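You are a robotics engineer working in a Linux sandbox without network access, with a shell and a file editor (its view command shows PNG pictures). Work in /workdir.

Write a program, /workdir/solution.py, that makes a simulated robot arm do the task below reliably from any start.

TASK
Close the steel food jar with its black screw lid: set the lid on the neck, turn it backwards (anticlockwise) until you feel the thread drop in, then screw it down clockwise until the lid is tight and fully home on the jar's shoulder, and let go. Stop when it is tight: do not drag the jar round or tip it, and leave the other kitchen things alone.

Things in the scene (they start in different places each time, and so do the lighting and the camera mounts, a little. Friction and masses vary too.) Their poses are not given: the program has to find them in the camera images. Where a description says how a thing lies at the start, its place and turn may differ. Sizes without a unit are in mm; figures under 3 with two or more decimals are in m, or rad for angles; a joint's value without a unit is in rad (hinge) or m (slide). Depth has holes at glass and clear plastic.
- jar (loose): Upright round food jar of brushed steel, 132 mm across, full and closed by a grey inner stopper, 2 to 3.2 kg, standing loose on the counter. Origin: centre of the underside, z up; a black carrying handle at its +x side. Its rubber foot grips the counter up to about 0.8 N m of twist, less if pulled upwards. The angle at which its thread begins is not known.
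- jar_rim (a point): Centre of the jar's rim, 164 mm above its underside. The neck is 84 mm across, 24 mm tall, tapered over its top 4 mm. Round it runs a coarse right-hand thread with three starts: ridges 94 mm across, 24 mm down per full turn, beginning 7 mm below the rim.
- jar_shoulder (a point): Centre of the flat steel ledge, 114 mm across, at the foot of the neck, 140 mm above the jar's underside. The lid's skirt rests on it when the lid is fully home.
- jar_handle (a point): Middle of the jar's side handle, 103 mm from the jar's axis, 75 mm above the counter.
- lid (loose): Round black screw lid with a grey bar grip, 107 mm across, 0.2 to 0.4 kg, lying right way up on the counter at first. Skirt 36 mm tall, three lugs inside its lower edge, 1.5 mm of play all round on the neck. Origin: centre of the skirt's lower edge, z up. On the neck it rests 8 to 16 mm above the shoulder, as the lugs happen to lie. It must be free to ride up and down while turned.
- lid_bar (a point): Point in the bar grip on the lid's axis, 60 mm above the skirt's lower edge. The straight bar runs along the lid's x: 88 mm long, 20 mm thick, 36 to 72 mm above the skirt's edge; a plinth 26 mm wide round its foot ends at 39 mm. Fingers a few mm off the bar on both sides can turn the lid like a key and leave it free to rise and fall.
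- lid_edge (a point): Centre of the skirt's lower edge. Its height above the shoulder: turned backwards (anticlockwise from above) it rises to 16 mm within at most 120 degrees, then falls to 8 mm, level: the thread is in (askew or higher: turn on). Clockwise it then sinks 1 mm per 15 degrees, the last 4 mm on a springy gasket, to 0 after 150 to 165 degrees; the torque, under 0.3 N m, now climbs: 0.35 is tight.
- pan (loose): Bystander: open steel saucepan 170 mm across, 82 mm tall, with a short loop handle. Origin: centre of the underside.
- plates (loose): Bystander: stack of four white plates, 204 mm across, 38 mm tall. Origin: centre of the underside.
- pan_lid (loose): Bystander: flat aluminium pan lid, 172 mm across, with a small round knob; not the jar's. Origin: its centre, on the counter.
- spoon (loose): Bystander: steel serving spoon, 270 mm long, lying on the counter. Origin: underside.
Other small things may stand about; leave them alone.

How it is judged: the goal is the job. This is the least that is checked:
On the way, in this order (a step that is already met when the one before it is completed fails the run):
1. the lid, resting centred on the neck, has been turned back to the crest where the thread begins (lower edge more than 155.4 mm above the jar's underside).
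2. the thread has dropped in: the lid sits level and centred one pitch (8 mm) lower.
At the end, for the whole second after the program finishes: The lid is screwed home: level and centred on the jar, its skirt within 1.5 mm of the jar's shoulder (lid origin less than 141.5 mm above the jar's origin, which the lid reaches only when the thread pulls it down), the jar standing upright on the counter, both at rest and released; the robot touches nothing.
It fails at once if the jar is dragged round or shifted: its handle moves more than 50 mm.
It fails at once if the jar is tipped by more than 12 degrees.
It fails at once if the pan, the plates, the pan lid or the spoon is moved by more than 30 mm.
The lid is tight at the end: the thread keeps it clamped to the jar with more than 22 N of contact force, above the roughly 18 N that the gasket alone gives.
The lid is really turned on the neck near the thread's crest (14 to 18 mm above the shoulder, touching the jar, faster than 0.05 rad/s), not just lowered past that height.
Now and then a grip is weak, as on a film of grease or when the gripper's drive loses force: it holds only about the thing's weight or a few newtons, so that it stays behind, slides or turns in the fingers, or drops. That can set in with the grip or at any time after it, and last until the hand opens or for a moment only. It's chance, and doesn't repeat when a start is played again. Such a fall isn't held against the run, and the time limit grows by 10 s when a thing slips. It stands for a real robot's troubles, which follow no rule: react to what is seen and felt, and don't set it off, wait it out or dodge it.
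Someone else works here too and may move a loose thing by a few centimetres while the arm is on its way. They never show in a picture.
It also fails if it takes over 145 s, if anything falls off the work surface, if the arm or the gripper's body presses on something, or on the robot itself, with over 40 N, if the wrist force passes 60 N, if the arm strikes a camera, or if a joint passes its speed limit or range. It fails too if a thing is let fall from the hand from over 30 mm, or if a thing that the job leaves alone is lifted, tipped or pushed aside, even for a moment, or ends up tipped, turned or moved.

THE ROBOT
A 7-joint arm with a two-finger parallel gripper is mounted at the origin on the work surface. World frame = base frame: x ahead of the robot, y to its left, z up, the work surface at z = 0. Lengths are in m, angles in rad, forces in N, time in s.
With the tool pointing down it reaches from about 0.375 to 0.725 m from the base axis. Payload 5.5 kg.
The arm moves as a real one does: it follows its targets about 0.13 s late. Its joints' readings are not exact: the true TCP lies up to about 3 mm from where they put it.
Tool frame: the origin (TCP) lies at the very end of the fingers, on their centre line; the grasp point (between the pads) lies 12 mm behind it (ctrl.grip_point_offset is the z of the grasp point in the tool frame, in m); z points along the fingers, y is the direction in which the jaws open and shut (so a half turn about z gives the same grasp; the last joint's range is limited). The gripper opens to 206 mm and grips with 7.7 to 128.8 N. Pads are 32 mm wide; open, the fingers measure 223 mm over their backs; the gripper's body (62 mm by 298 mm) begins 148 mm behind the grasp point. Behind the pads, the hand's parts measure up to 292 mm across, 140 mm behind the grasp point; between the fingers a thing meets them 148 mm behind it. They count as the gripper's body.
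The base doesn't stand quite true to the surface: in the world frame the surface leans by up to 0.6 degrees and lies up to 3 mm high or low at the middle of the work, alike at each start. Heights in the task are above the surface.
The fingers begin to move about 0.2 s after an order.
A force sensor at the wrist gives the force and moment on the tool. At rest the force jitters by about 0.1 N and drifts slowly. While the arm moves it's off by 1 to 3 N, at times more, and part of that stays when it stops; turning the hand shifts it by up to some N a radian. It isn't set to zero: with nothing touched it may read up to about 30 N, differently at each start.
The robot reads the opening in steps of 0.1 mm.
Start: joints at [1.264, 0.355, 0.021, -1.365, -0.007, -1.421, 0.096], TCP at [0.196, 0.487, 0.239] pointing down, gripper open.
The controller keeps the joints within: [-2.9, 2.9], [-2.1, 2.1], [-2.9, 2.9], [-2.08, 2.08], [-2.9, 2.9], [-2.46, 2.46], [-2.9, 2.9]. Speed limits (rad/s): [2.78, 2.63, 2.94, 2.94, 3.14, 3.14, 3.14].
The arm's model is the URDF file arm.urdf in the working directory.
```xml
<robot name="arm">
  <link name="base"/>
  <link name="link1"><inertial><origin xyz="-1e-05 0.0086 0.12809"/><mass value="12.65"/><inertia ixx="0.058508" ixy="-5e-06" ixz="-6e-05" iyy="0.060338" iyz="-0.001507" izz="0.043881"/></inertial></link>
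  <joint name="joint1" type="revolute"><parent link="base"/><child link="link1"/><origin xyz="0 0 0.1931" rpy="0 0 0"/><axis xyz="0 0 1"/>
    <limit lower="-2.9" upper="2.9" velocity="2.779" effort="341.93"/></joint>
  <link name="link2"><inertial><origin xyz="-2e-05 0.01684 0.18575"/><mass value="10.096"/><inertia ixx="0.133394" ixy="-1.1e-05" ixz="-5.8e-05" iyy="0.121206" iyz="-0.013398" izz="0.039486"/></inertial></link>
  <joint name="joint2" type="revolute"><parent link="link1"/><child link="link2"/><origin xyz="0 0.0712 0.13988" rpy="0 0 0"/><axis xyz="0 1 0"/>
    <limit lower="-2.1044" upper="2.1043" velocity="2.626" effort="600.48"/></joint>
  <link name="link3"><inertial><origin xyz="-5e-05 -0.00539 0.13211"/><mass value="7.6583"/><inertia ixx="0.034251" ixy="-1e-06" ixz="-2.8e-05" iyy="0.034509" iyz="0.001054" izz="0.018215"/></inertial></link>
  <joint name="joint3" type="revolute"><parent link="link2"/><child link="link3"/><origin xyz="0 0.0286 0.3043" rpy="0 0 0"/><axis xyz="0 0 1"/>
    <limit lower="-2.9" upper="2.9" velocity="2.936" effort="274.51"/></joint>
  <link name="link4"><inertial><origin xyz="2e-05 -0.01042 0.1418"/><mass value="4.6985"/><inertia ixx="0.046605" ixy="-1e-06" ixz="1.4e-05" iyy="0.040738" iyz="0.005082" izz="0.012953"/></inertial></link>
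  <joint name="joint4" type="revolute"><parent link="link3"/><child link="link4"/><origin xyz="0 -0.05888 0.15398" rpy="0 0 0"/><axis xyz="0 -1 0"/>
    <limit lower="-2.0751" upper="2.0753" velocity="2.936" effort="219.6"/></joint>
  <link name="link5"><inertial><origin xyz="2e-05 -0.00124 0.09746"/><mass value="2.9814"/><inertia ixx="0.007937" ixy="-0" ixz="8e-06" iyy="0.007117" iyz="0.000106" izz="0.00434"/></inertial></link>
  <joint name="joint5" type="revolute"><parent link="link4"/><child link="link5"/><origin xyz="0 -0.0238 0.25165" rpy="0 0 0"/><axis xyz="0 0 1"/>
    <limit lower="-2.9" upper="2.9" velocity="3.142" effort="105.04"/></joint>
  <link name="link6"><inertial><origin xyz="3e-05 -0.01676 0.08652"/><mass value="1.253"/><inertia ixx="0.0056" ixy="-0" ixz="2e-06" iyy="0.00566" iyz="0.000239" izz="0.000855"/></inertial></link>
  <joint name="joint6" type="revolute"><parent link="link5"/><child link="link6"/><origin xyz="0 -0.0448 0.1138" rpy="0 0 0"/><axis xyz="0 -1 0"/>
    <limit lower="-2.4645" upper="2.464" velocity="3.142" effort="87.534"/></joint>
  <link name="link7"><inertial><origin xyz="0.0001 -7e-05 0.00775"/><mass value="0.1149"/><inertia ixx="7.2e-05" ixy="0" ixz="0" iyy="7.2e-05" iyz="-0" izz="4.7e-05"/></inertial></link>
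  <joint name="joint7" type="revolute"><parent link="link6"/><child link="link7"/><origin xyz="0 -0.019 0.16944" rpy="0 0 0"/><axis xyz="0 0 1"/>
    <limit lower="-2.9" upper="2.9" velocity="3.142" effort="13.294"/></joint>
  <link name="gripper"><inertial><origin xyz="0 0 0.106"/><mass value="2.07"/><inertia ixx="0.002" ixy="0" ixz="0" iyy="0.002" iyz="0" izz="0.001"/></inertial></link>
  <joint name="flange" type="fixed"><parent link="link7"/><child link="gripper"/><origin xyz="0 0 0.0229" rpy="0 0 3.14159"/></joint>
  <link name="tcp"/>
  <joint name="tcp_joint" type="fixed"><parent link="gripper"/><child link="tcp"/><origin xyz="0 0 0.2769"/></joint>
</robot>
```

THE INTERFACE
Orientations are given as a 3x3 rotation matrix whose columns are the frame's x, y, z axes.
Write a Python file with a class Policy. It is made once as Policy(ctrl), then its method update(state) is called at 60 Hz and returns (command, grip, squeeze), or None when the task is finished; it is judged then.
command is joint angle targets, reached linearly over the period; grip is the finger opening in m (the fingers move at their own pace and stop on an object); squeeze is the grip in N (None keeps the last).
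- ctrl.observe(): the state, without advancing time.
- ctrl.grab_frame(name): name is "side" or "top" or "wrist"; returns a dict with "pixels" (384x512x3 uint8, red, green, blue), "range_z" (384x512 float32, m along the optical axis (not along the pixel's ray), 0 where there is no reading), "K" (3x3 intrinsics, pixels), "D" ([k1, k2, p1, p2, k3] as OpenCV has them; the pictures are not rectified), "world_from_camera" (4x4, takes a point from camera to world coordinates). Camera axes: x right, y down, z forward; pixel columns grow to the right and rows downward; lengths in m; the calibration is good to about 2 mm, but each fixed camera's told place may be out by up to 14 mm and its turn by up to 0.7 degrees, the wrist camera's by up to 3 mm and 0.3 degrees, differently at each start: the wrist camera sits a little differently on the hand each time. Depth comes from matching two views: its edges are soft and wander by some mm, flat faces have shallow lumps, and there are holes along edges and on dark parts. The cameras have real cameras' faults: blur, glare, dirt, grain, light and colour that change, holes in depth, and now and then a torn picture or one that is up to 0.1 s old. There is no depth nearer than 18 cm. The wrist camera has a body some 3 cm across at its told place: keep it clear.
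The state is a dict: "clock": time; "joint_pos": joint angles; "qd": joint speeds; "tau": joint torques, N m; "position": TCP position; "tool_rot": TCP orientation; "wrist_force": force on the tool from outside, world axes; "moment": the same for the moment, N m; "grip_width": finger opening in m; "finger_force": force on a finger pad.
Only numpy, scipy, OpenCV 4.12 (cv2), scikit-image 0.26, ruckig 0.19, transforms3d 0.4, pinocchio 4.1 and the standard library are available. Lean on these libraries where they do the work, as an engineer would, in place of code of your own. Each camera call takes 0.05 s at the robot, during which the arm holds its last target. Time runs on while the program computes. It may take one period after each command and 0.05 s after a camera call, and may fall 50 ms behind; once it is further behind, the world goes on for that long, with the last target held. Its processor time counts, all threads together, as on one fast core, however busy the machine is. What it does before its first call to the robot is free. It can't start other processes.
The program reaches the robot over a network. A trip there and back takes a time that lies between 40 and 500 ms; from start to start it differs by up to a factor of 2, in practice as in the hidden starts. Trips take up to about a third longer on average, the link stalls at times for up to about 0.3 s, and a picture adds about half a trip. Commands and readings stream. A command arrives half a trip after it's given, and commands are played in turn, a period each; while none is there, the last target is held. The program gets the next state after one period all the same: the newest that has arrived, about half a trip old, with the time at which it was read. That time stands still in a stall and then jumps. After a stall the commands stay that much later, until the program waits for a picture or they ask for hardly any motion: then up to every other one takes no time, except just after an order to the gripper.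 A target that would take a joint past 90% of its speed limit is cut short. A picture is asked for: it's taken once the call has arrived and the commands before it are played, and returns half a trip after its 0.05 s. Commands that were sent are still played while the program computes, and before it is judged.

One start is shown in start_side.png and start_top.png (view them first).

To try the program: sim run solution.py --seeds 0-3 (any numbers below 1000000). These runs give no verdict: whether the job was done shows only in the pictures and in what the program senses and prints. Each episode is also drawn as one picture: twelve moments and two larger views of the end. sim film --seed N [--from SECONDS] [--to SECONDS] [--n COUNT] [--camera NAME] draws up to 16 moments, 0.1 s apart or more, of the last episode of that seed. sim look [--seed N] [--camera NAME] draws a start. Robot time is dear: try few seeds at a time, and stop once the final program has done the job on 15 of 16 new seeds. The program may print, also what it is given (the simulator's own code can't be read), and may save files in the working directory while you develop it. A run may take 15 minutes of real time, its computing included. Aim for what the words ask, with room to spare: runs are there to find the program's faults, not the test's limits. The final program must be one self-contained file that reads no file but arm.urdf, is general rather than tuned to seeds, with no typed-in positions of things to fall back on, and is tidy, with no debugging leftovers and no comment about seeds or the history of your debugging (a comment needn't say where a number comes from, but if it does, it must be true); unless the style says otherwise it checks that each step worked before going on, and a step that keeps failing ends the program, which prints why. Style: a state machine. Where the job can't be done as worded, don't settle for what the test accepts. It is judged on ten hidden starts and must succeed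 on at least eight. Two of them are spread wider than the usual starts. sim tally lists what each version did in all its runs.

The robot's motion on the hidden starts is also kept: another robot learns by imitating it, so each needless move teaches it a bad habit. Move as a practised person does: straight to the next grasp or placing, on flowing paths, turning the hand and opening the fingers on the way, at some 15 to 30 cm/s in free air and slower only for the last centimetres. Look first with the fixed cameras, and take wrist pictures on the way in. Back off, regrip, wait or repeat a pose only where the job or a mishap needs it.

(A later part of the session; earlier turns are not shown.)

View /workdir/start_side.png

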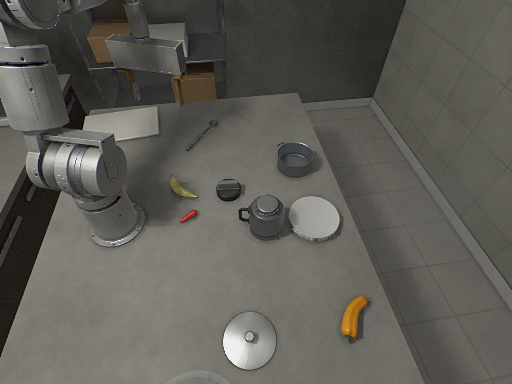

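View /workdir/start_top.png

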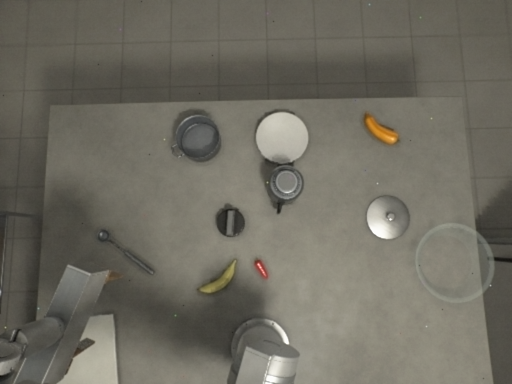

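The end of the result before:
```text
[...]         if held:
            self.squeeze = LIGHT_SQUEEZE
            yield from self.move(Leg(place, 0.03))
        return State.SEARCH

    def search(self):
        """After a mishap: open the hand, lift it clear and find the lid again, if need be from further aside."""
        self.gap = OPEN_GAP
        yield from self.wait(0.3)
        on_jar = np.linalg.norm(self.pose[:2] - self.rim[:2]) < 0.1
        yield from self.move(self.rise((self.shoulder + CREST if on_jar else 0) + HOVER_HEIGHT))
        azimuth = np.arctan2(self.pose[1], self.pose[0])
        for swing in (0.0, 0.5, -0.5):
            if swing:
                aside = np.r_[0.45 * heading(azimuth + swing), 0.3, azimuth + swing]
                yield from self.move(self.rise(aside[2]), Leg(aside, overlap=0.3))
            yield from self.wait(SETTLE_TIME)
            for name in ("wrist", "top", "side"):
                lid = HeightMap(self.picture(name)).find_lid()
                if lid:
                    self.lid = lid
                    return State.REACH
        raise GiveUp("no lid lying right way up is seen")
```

```bash
cd /workdir && wc -l solution.py && time sim run solution.py --seeds 200-204 2>&1 | tail -120
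```

```text
917 solution.py
seed 200: ran (35.01 s)
  peaks (forces smoothed over 0.04 s; joint_speed as a share of its limit): {'wrist_N': 18.35, 'joint_speed': 0.37}
  printed:
      0.0 s  SURVEY
      0.0 s  REACH
      4.7 s  GRASP
      7.5 s  CARRY
      9.7 s  AIM
     10.0 s  SET_ON
     15.9 s  lid 7.4 mm above the shoulder, 1.0 mm off the axis, tilted 0.7 deg
     15.9 s  TURN_BACK
     21.4 s  lid 8.4 mm above the shoulder, 0.7 mm off the axis, tilted 0.5 deg
     21.4 s  the thread dropped in, seen
     21.4 s  SCREW
     31.2 s  stopped 201 deg after the drop
     31.2 s  LET_GO
     32.7 s  lid -1.5 mm above the shoulder, 0.6 mm off the axis, tilted 0.5 deg
     32.7 s  peak torque 0.80 N m, 0.67 N m without the hand's push
     32.7 s  done: the lid is tight and home
seed 201: ran (31.82 s, 0.05 s of it while the program computed)
  peaks (forces smoothed over 0.04 s; joint_speed as a share of its limit): {'wrist_N': 17.13, 'joint_speed': 0.33}
  printed:
      0.0 s  SURVEY
      0.0 s  REACH
      4.7 s  GRASP
      7.5 s  CARRY
      9.5 s  AIM
      9.9 s  SET_ON
     15.6 s  lid 8.7 mm above the shoulder, 1.2 mm off the axis, tilted 0.6 deg
     15.6 s  TURN_BACK
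     21.1 s  lid 9.6 mm above the shoulder, 0.9 mm off the axis, tilted 0.7 deg
     21.1 s  the thread dropped in, felt and seen
     21.1 s  SCREW
     28.1 s  stopped 169 deg after the drop
     28.1 s  LET_GO
     29.5 s  lid -0.9 mm above the shoulder, 1.9 mm off the axis, tilted 0.4 deg
     29.5 s  peak torque 0.60 N m, 0.43 N m without the hand's push
     29.5 s  done: the lid is tight and home
seed 202: ran (31.64 s, 0.06 s of it while the program computed)
  peaks (forces smoothed over 0.04 s; joint_speed as a share of its limit): {'wrist_N': 15.22, 'joint_speed': 0.32}
  printed:
      0.0 s  SURVEY
      0.0 s  REACH
      5.2 s  GRASP
      7.9 s  CARRY
     10.1 s  AIM
     10.4 s  SET_ON
     16.1 s  lid 9.3 mm above the shoulder, 0.8 mm off the axis, tilted 0.7 deg
     16.1 s  TURN_BACK
     21.0 s  lid 9.2 mm above the shoulder, 0.7 mm off the axis, tilted 0.7 deg
     21.0 s  the thread dropped in, felt and seen
     21.0 s  SCREW
     28.0 s  stopped 170 deg after the drop
     28.0 s  LET_GO
     29.4 s  lid -0.8 mm above the shoulder, 0.8 mm off the axis, tilted 0.5 deg
     29.4 s  peak torque 0.70 N m, 0.54 N m without the hand's push
     29.4 s  done: the lid is tight and home
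seed 203: ran (33.28 s)
  peaks (forces smoothed over 0.04 s; joint_speed as a share of its limit): {'wrist_N': 9.68, 'joint_speed': 0.32}; upsets: ['lid was moved 23 mm at 4.2 s']
  printed:
      0.0 s  SURVEY
      0.0 s  REACH
      4.3 s  GRASP
      6.8 s  CARRY
      8.4 s  AIM
      8.7 s  SET_ON
     13.9 s  lid 6.8 mm above the shoulder, 0.4 mm off the axis, tilted 1.1 deg
     13.9 s  TURN_BACK
     19.8 s  lid 7.9 mm above the shoulder, 1.4 mm off the axis, tilted 0.5 deg
     19.8 s  the thread dropped in, seen
     19.8 s  SCREW
     29.7 s  stopped 204 deg after the drop
     29.7 s  LET_GO
     31.1 s  lid -1.2 mm above the shoulder, 2.0 mm off the axis, tilted 0.6 deg
     31.1 s  peak torque 0.73 N m, 0.56 N m without the hand's push
     31.1 s  done: the lid is tight and home
seed 204: ran (27.07 s, 0.06 s of it while the program computed)
  peaks (forces smoothed over 0.04 s; joint_speed as a share of its limit): {'wrist_N': 15.12, 'joint_speed': 0.32}
  printed:
      0.0 s  SURVEY
      0.0 s  REACH
      4.3 s  GRASP
      6.7 s  CARRY
      8.6 s  AIM
      8.9 s  SET_ON
     14.0 s  lid 14.9 mm above the shoulder, 0.3 mm off the axis, tilted 0.7 deg
     14.0 s  TURN_BACK
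     16.9 s  lid 9.4 mm above the shoulder, 1.1 mm off the axis, tilted 0.6 deg
     16.9 s  the thread dropped in, felt and seen
     16.9 s  SCREW
     23.5 s  stopped 169 deg after the drop
     23.5 s  LET_GO
     24.9 s  lid -1.0 mm above the shoulder, 1.3 mm off the axis, tilted 0.6 deg
     24.9 s  peak torque 0.73 N m, 0.58 N m without the hand's push
     24.9 s  done: the lid is tight and home
seed 200 drawn, picture: /workdir/pics/film_66_200.png
seed 201 drawn, picture: /workdir/pics/film_66_201.png
seed 202 drawn, picture: /workdir/pics/film_66_202.png
seed 203 drawn, picture: /workdir/pics/film_66_203.png
seed 204 drawn, picture: /workdir/pics/film_66_204.png
5 run

real	1m26.129s
user	0m0.032s
sys	0m0.007s
```

```bash
cd /workdir && sim run solution.py --seeds 205-210 2>&1 | tail -160
```

View /workdir/pics/film_66_200.png

```text
seed 205: ran (36.23 s)
  peaks (forces smoothed over 0.04 s; joint_speed as a share of its limit): {'wrist_N': 17.4, 'joint_speed': 0.32}; upsets: ['lid was moved 21 mm at 5.1 s']
  printed:
      0.0 s  SURVEY
      0.0 s  REACH
      5.3 s  GRASP
      8.4 s  CARRY
     11.1 s  AIM
     11.4 s  SET_ON
     17.2 s  lid 10.5 mm above the shoulder, 0.2 mm off the axis, tilted 0.7 deg
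     17.2 s  TURN_BACK
     22.4 s  lid 10.8 mm above the shoulder, 0.7 mm off the axis, tilted 0.5 deg
     22.4 s  the thread dropped in, seen
     22.4 s  SCREW
     32.5 s  stopped 197 deg after the drop
     32.5 s  LET_GO
     33.8 s  lid -1.0 mm above the shoulder, 0.9 mm off the axis, tilted 0.6 deg
     33.8 s  peak torque 0.71 N m, 0.55 N m without the hand's push
     33.8 s  done: the lid is tight and home
seed 206: ran (30.54 s, 0.07 s of it while the program computed)
  peaks (forces smoothed over 0.04 s; joint_speed as a share of its limit): {'wrist_N': 18.23, 'joint_speed': 0.32}; upsets: ['lid was moved 22 mm at 5.2 s']
  printed:
      0.0 s  SURVEY
      0.0 s  REACH
      5.2 s  GRASP
      8.2 s  CARRY
      9.6 s  AIM
     10.0 s  SET_ON
     15.7 s  lid 12.4 mm above the shoulder, 0.8 mm off the axis, tilted 0.8 deg
     15.7 s  TURN_BACK
     19.8 s  lid 9.6 mm above the shoulder, 0.5 mm off the axis, tilted 0.7 deg
     19.8 s  the thread dropped in, felt and seen
     19.8 s  SCREW
     26.6 s  stopped 169 deg after the drop
     26.6 s  LET_GO
     28.1 s  lid -0.8 mm above the shoulder, 2.4 mm off the axis, tilted 0.6 deg
     28.1 s  peak torque 0.73 N m, 0.48 N m without the hand's push
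     28.1 s  done: the lid is tight and home
seed 207: ran (32.47 s)
  peaks (forces smoothed over 0.04 s; joint_speed as a share of its limit): {'wrist_N': 16.4, 'joint_speed': 0.38}; upsets: ['lid was moved 16 mm at 4.4 s']
  printed:
      0.0 s  SURVEY
      0.0 s  REACH
      5.1 s  GRASP
      7.9 s  CARRY
     10.6 s  AIM
     10.9 s  SET_ON
     16.8 s  lid 8.4 mm above the shoulder, 1.3 mm off the axis, tilted 0.7 deg
     16.8 s  TURN_BACK
     21.9 s  lid 8.9 mm above the shoulder, 1.4 mm off the axis, tilted 0.6 deg
     21.9 s  the thread dropped in, felt and seen
     21.9 s  SCREW
     28.8 s  stopped 170 deg after the drop
     28.8 s  LET_GO
     30.2 s  lid -1.5 mm above the shoulder, 1.2 mm off the axis, tilted 0.5 deg
     30.2 s  peak torque 0.79 N m, 0.64 N m without the hand's push
     30.2 s  done: the lid is tight and home
seed 208: ran (35.71 s)
  peaks (forces smoothed over 0.04 s; joint_speed as a share of its limit): {'wrist_N': 23.47, 'joint_speed': 0.46}
  printed:
      0.0 s  SURVEY
      0.0 s  REACH
      4.4 s  GRASP
      6.7 s  CARRY
      8.6 s  AIM
      9.8 s  SET_ON
     15.4 s  lid 7.8 mm above the shoulder, 0.6 mm off the axis, tilted 1.0 deg
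     15.4 s  TURN_BACK
     18.9 s  lid 10.8 mm above the shoulder, 0.8 mm off the axis, tilted 1.1 deg
     18.9 s  the thread is not in yet
     18.9 s  taking the bar again: the fingers give way
     21.6 s  TURN_BACK
     25.5 s  lid 8.9 mm above the shoulder, 1.4 mm off the axis, tilted 0.5 deg
     25.5 s  the thread dropped in, felt and seen
     25.5 s  SCREW
     32.2 s  stopped 169 deg after the drop
     32.2 s  LET_GO
     33.6 s  lid -1.0 mm above the shoulder, 1.8 mm off the axis, tilted 0.7 deg
     33.6 s  peak torque 0.75 N m, 0.55 N m without the hand's push
     33.6 s  done: the lid is tight and home
seed 209: ran (35.62 s)
  peaks (forces smoothed over 0.04 s; joint_speed as a share of its limit): {'wrist_N': 17.08, 'joint_speed': 0.4}
  printed:
      0.0 s  SURVEY
      0.0 s  REACH
      3.4 s  GRASP
      6.1 s  CARRY
      7.3 s  the lid slipped out of the hand
      7.3 s  SEARCH
      8.0 s  REACH
     10.2 s  GRASP
     12.9 s  CARRY
     15.2 s  AIM
     15.5 s  SET_ON
     20.9 s  lid 12.0 mm above the shoulder, 1.0 mm off the axis, tilted 1.1 deg
     20.9 s  TURN_BACK
     25.0 s  lid 9.8 mm above the shoulder, 1.4 mm off the axis, tilted 0.9 deg
     25.0 s  the thread dropped in, felt and seen
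     25.0 s  SCREW
     31.9 s  stopped 170 deg after the drop
     31.9 s  LET_GO
     33.3 s  lid -0.3 mm above the shoulder, 2.4 mm off the axis, tilted 0.6 deg
     33.3 s  peak torque 0.81 N m, 0.61 N m without the hand's push
     33.3 s  done: the lid is tight and home
seed 210: ran (32.89 s)
  peaks (forces smoothed over 0.04 s; joint_speed as a share of its limit): {'wrist_N': 22.43, 'joint_speed': 0.32}; upsets: ['lid was moved 23 mm at 3.1 s']
  printed:
      0.0 s  SURVEY
      0.0 s  REACH
      3.6 s  GRASP
      6.5 s  CARRY
      8.6 s  AIM
      8.9 s  SET_ON
     14.5 s  lid 8.5 mm above the shoulder, 0.3 mm off the axis, tilted 1.0 deg
     14.5 s  TURN_BACK
     20.1 s  lid 9.6 mm above the shoulder, 1.8 mm off the axis, tilted 0.4 deg
     20.1 s  the thread dropped in, seen
     20.1 s  SCREW
     29.1 s  stopped 191 deg after the drop
     29.1 s  LET_GO
     30.5 s  lid -0.3 mm above the shoulder, 3.0 mm off the axis, tilted 0.8 deg
     30.5 s  peak torque 0.69 N m, 0.49 N m without the hand's push
     30.5 s  done: the lid is tight and home
seed 205 drawn, picture: /workdir/pics/film_72_205.png
seed 206 drawn, picture: /workdir/pics/film_72_206.png
seed 207 drawn, picture: /workdir/pics/film_72_207.png
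seed 208 drawn, picture: /workdir/pics/film_72_208.png
seed 209 drawn, picture: /workdir/pics/film_72_209.png
seed 210 drawn, picture: /workdir/pics/film_72_210.png
6 run
```

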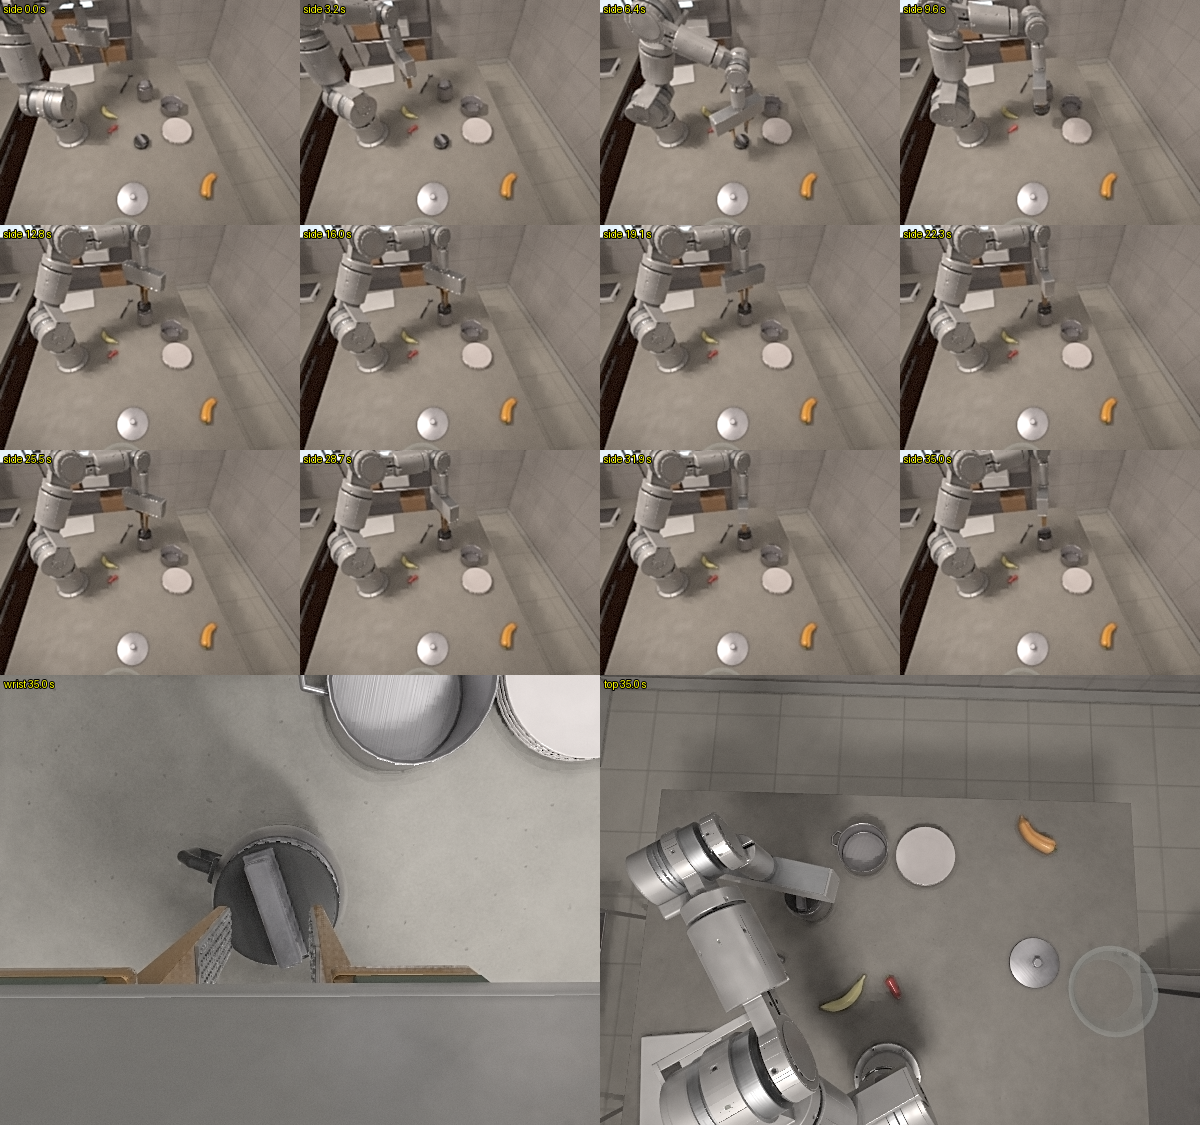

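```bash
cd /workdir && sim run solution.py --seeds 211-215 2>&1 | tail -160
```

```text
seed 211: ran (29.76 s, 0.07 s of it while the program computed)
  peaks (forces smoothed over 0.04 s; joint_speed as a share of its limit): {'wrist_N': 16.73, 'joint_speed': 0.32}; upsets: ['lid was moved 22 mm at 4.0 s']
  printed:
      0.0 s  SURVEY
      0.0 s  REACH
      4.3 s  GRASP
      7.2 s  CARRY
      8.9 s  AIM
      9.2 s  SET_ON
     15.0 s  lid 11.9 mm above the shoulder, 0.6 mm off the axis, tilted 0.8 deg
     15.0 s  TURN_BACK
     19.1 s  lid 9.3 mm above the shoulder, 0.3 mm off the axis, tilted 0.7 deg
     19.1 s  the thread dropped in, felt and seen
     19.1 s  SCREW
     26.1 s  stopped 170 deg after the drop
     26.1 s  LET_GO
     27.4 s  lid -0.9 mm above the shoulder, 0.8 mm off the axis, tilted 0.5 deg
     27.4 s  peak torque 0.72 N m, 0.52 N m without the hand's push
     27.4 s  done: the lid is tight and home
seed 212: ran (26.76 s)
  peaks (forces smoothed over 0.04 s; joint_speed as a share of its limit): {'wrist_N': 16.71, 'joint_speed': 0.32}
  printed:
      0.0 s  SURVEY
      0.0 s  REACH
      3.2 s  GRASP
      5.4 s  CARRY
      7.6 s  AIM
      8.8 s  SET_ON
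     13.8 s  lid 14.1 mm above the shoulder, 0.2 mm off the axis, tilted 0.5 deg
     13.8 s  TURN_BACK
     17.0 s  lid 9.8 mm above the shoulder, 1.2 mm off the axis, tilted 0.6 deg
     17.0 s  the thread dropped in, felt and seen
     17.0 s  SCREW
     23.3 s  stopped 167 deg after the drop
     23.3 s  LET_GO
     24.7 s  lid -0.3 mm above the shoulder, 2.3 mm off the axis, tilted 0.9 deg
     24.7 s  peak torque 0.71 N m, 0.56 N m without the hand's push
     24.7 s  done: the lid is tight and home
seed 213: ran (29.99 s)
  peaks (forces smoothed over 0.04 s; joint_speed as a share of its limit): {'wrist_N': 16.25, 'joint_speed': 0.45}
  printed:
      0.0 s  SURVEY
      0.0 s  REACH
      3.4 s  GRASP
      6.2 s  CARRY
      8.5 s  AIM
      8.8 s  SET_ON
     14.6 s  lid 11.1 mm above the shoulder, 0.7 mm off the axis, tilted 1.1 deg
     14.6 s  TURN_BACK
     19.3 s  lid 10.3 mm above the shoulder, 0.3 mm off the axis, tilted 0.8 deg
     19.3 s  the thread dropped in, felt and seen
     19.3 s  SCREW
     26.2 s  stopped 168 deg after the drop
     26.2 s  LET_GO
     27.6 s  lid -0.3 mm above the shoulder, 2.7 mm off the axis, tilted 0.7 deg
     27.6 s  peak torque 0.74 N m, 0.59 N m without the hand's push
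     27.6 s  done: the lid is tight and home
seed 214: ran (30.44 s, 0.06 s of it while the program computed)
  peaks (forces smoothed over 0.04 s; joint_speed as a share of its limit): {'wrist_N': 13.58, 'joint_speed': 0.32}; upsets: ['lid was moved 24 mm at 4.1 s']
  printed:
      0.0 s  SURVEY
      0.0 s  REACH
      4.6 s  GRASP
      7.5 s  CARRY
      8.9 s  AIM
      9.2 s  SET_ON
     14.9 s  lid 9.7 mm above the shoulder, 0.5 mm off the axis, tilted 0.6 deg
     14.9 s  TURN_BACK
     20.1 s  lid 10.0 mm above the shoulder, 2.0 mm off the axis, tilted 0.8 deg
     20.1 s  the thread dropped in, felt and seen
     20.1 s  SCREW
     26.8 s  stopped 168 deg after the drop
     26.8 s  LET_GO
     28.2 s  lid -0.6 mm above the shoulder, 0.9 mm off the axis, tilted 0.3 deg
     28.2 s  peak torque 0.65 N m, 0.48 N m without the hand's push
     28.2 s  done: the lid is tight and home
seed 215: ran (31.48 s)
  peaks (forces smoothed over 0.04 s; joint_speed as a share of its limit): {'wrist_N': 15.99, 'joint_speed': 0.42}; upsets: ['lid was moved 25 mm at 4.7 s']
  printed:
      0.0 s  SURVEY
      0.0 s  REACH
      5.3 s  GRASP
      8.0 s  CARRY
      9.9 s  AIM
     10.2 s  SET_ON
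     15.9 s  lid 10.3 mm above the shoulder, 0.9 mm off the axis, tilted 0.5 deg
     15.9 s  TURN_BACK
     20.7 s  lid 9.6 mm above the shoulder, 0.7 mm off the axis, tilted 0.6 deg
     20.7 s  the thread dropped in, felt and seen
     20.7 s  SCREW
     27.7 s  stopped 169 deg after the drop
     27.7 s  LET_GO
     29.1 s  lid -0.9 mm above the shoulder, 2.3 mm off the axis, tilted 0.7 deg
     29.1 s  peak torque 0.77 N m, 0.62 N m without the hand's push
     29.1 s  done: the lid is tight and home
seed 211 drawn, picture: /workdir/pics/film_77_211.png
seed 212 drawn, picture: /workdir/pics/film_77_212.png
seed 213 drawn, picture: /workdir/pics/film_77_213.png
seed 214 drawn, picture: /workdir/pics/film_77_214.png
seed 215 drawn, picture: /workdir/pics/film_77_215.png
5 run
```

```bash
cd /workdir && sim tally | tail -40; sim film --seed 209 --from 22 --to 35.5 --n 8 --camera wrist; sim film --seed 209 --from 5.5 --to 8.5 --n 12 --camera wrist; ls -t pics | head -4
```

View /workdir/pics/film_72_209.png

View /workdir/pics/film_72_208.png

```text
versions 1-5: 19 runs
version 6, dev/x4.py: 6 runs, on seeds 0-5; peak wrist force 60 N, highest fall 129 mm, largest shift of a thing to be left alone 10 mm
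version 7, dev/x4.py: 4 runs, on seeds 0-3; peak wrist force 35 N, highest fall 13 mm, largest shift of a thing to be left alone 1 mm
version 8, dev/x4.py: 4 runs, on seeds 0-3; peak wrist force 24 N, highest fall 0 mm, largest shift of a thing to be left alone 0 mm
version 9, dev/x4.py: 4 runs, on seeds 0-3; peak wrist force 18 N, highest fall 2 mm, largest shift of a thing to be left alone 3 mm
version 10, solution.py: 6 runs, on seeds 100-105; peak wrist force 25 N, highest fall 1 mm, largest shift of a thing to be left alone 0 mm
version 11, dev/x3.py: 2 runs, on seeds 100-101; peak wrist force 18 N, highest fall 1 mm, largest shift of a thing to be left alone 0 mm
version 12, dev/x3.py: 4 runs, on seeds 100-103; peak wrist force 22 N, highest fall 1 mm, largest shift of a thing to be left alone 0 mm
version 13, dev/x5.py: 3 runs, on seeds 101-103; peak wrist force 20 N, highest fall 0 mm, largest shift of a thing to be left alone 0 mm
version 14, dev/x5.py: 3 runs, on seeds 101-103; peak wrist force 23 N, highest fall 0 mm, largest shift of a thing to be left alone 0 mm
version 15, dev/x3.py: 3 runs, on seeds 100-102; peak wrist force 24 N, highest fall 2 mm, largest shift of a thing to be left alone 3 mm
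version 16, dev/x4.py: 3 runs, on seeds 100-102; peak wrist force 23 N, highest fall 122 mm, largest shift of a thing to be left alone 0 mm
version 17, solution.py as it stands: 16 runs, on seeds 200-215; peak wrist force 24 N, highest fall 1 mm, largest shift of a thing to be left alone 0 mm
picture: /workdir/pics/part_3_209.png
picture: /workdir/pics/part_4_209.png
part_4_209.png
part_3_209.png
film_77_215.png
film_77_214.png
```

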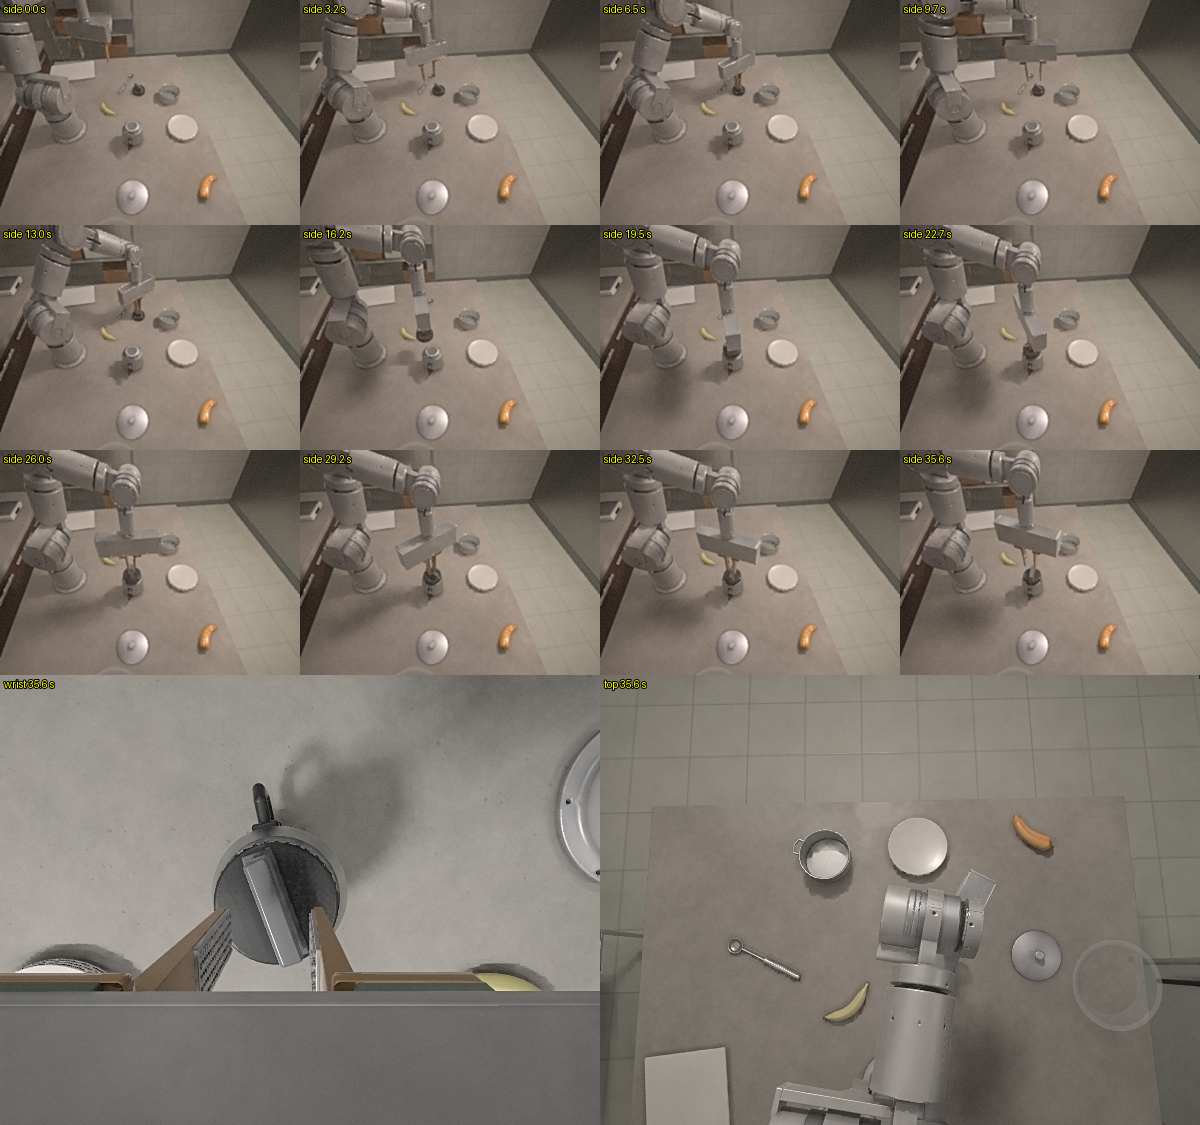

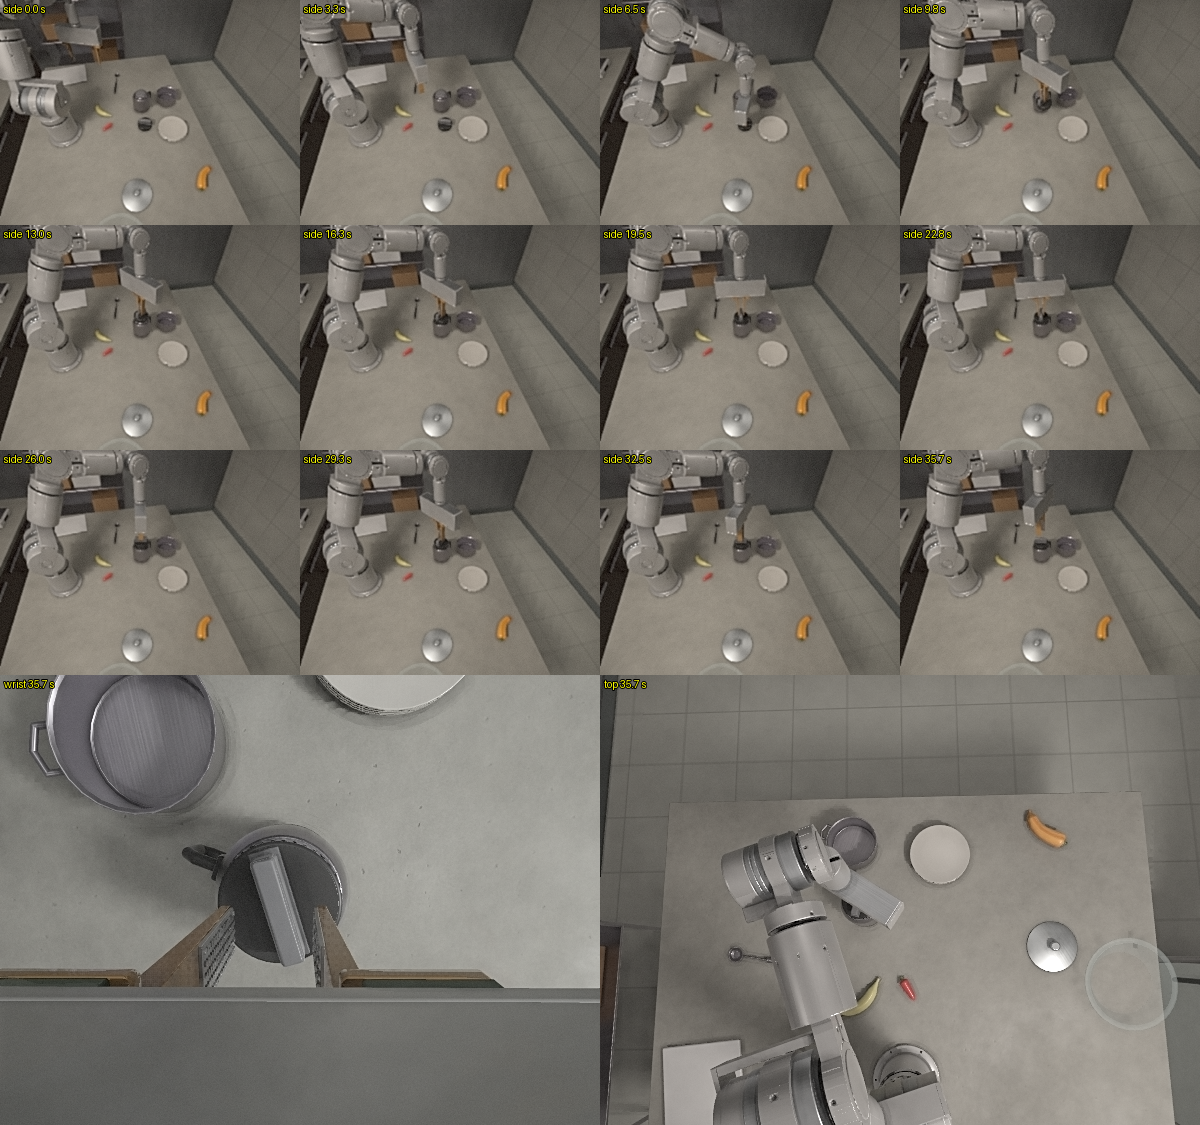

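```bash
cd /workdir && sim film --seed 209 --from 0 --to 35.5 --n 2 --camera side; python3 -c "
import cv2,glob,os
f=max(glob.glob('pics/part_*_209.png'),key=os.path.getmtime);print(f,cv2.imread(f).shape)"; grep -n -i -E "seed|debug|todo|pickle|open\(" solution.py
```

```text
picture: /workdir/pics/part_5_209.png
pics/part_5_209.png (450, 1200, 3)
462:    def prised_open(self):
790:        while not (felt or self.pose[3] > last_yaw or self.wrist_is_spent(+1) or self.prised_open() > 0.006):
792:            if self.reading["clock"] != clock and self.prised_open() > -0.002:
800:        weak = self.prised_open() > 0.006
836:            if self.wrist_is_spent(-1) or self.prised_open() > 0.007:
856:            clutch_slips = loaded and turned > TURN_TO_HOME and self.prised_open() > (0.001 if abs(side) < 3 else 0.003)
```

View /workdir/pics/part_5_209.png

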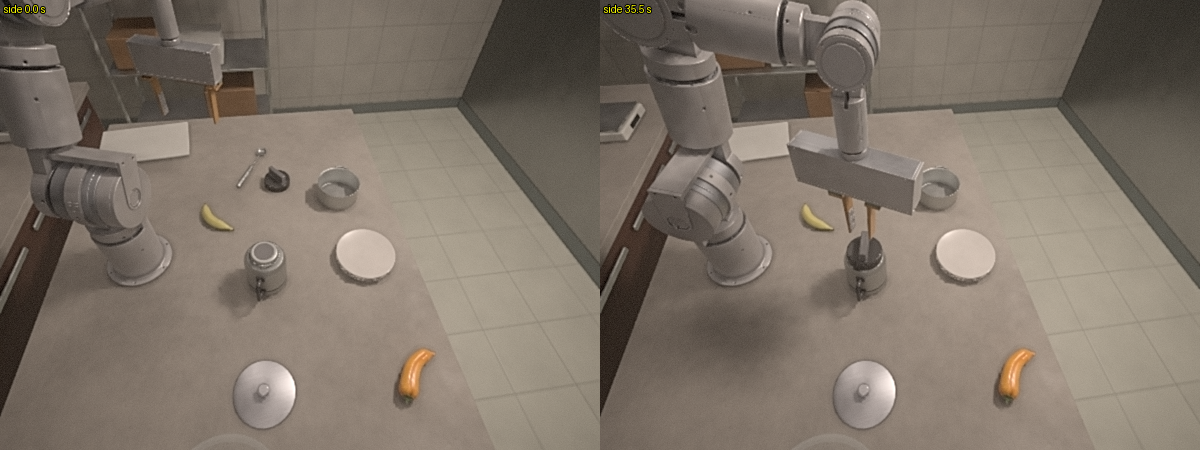

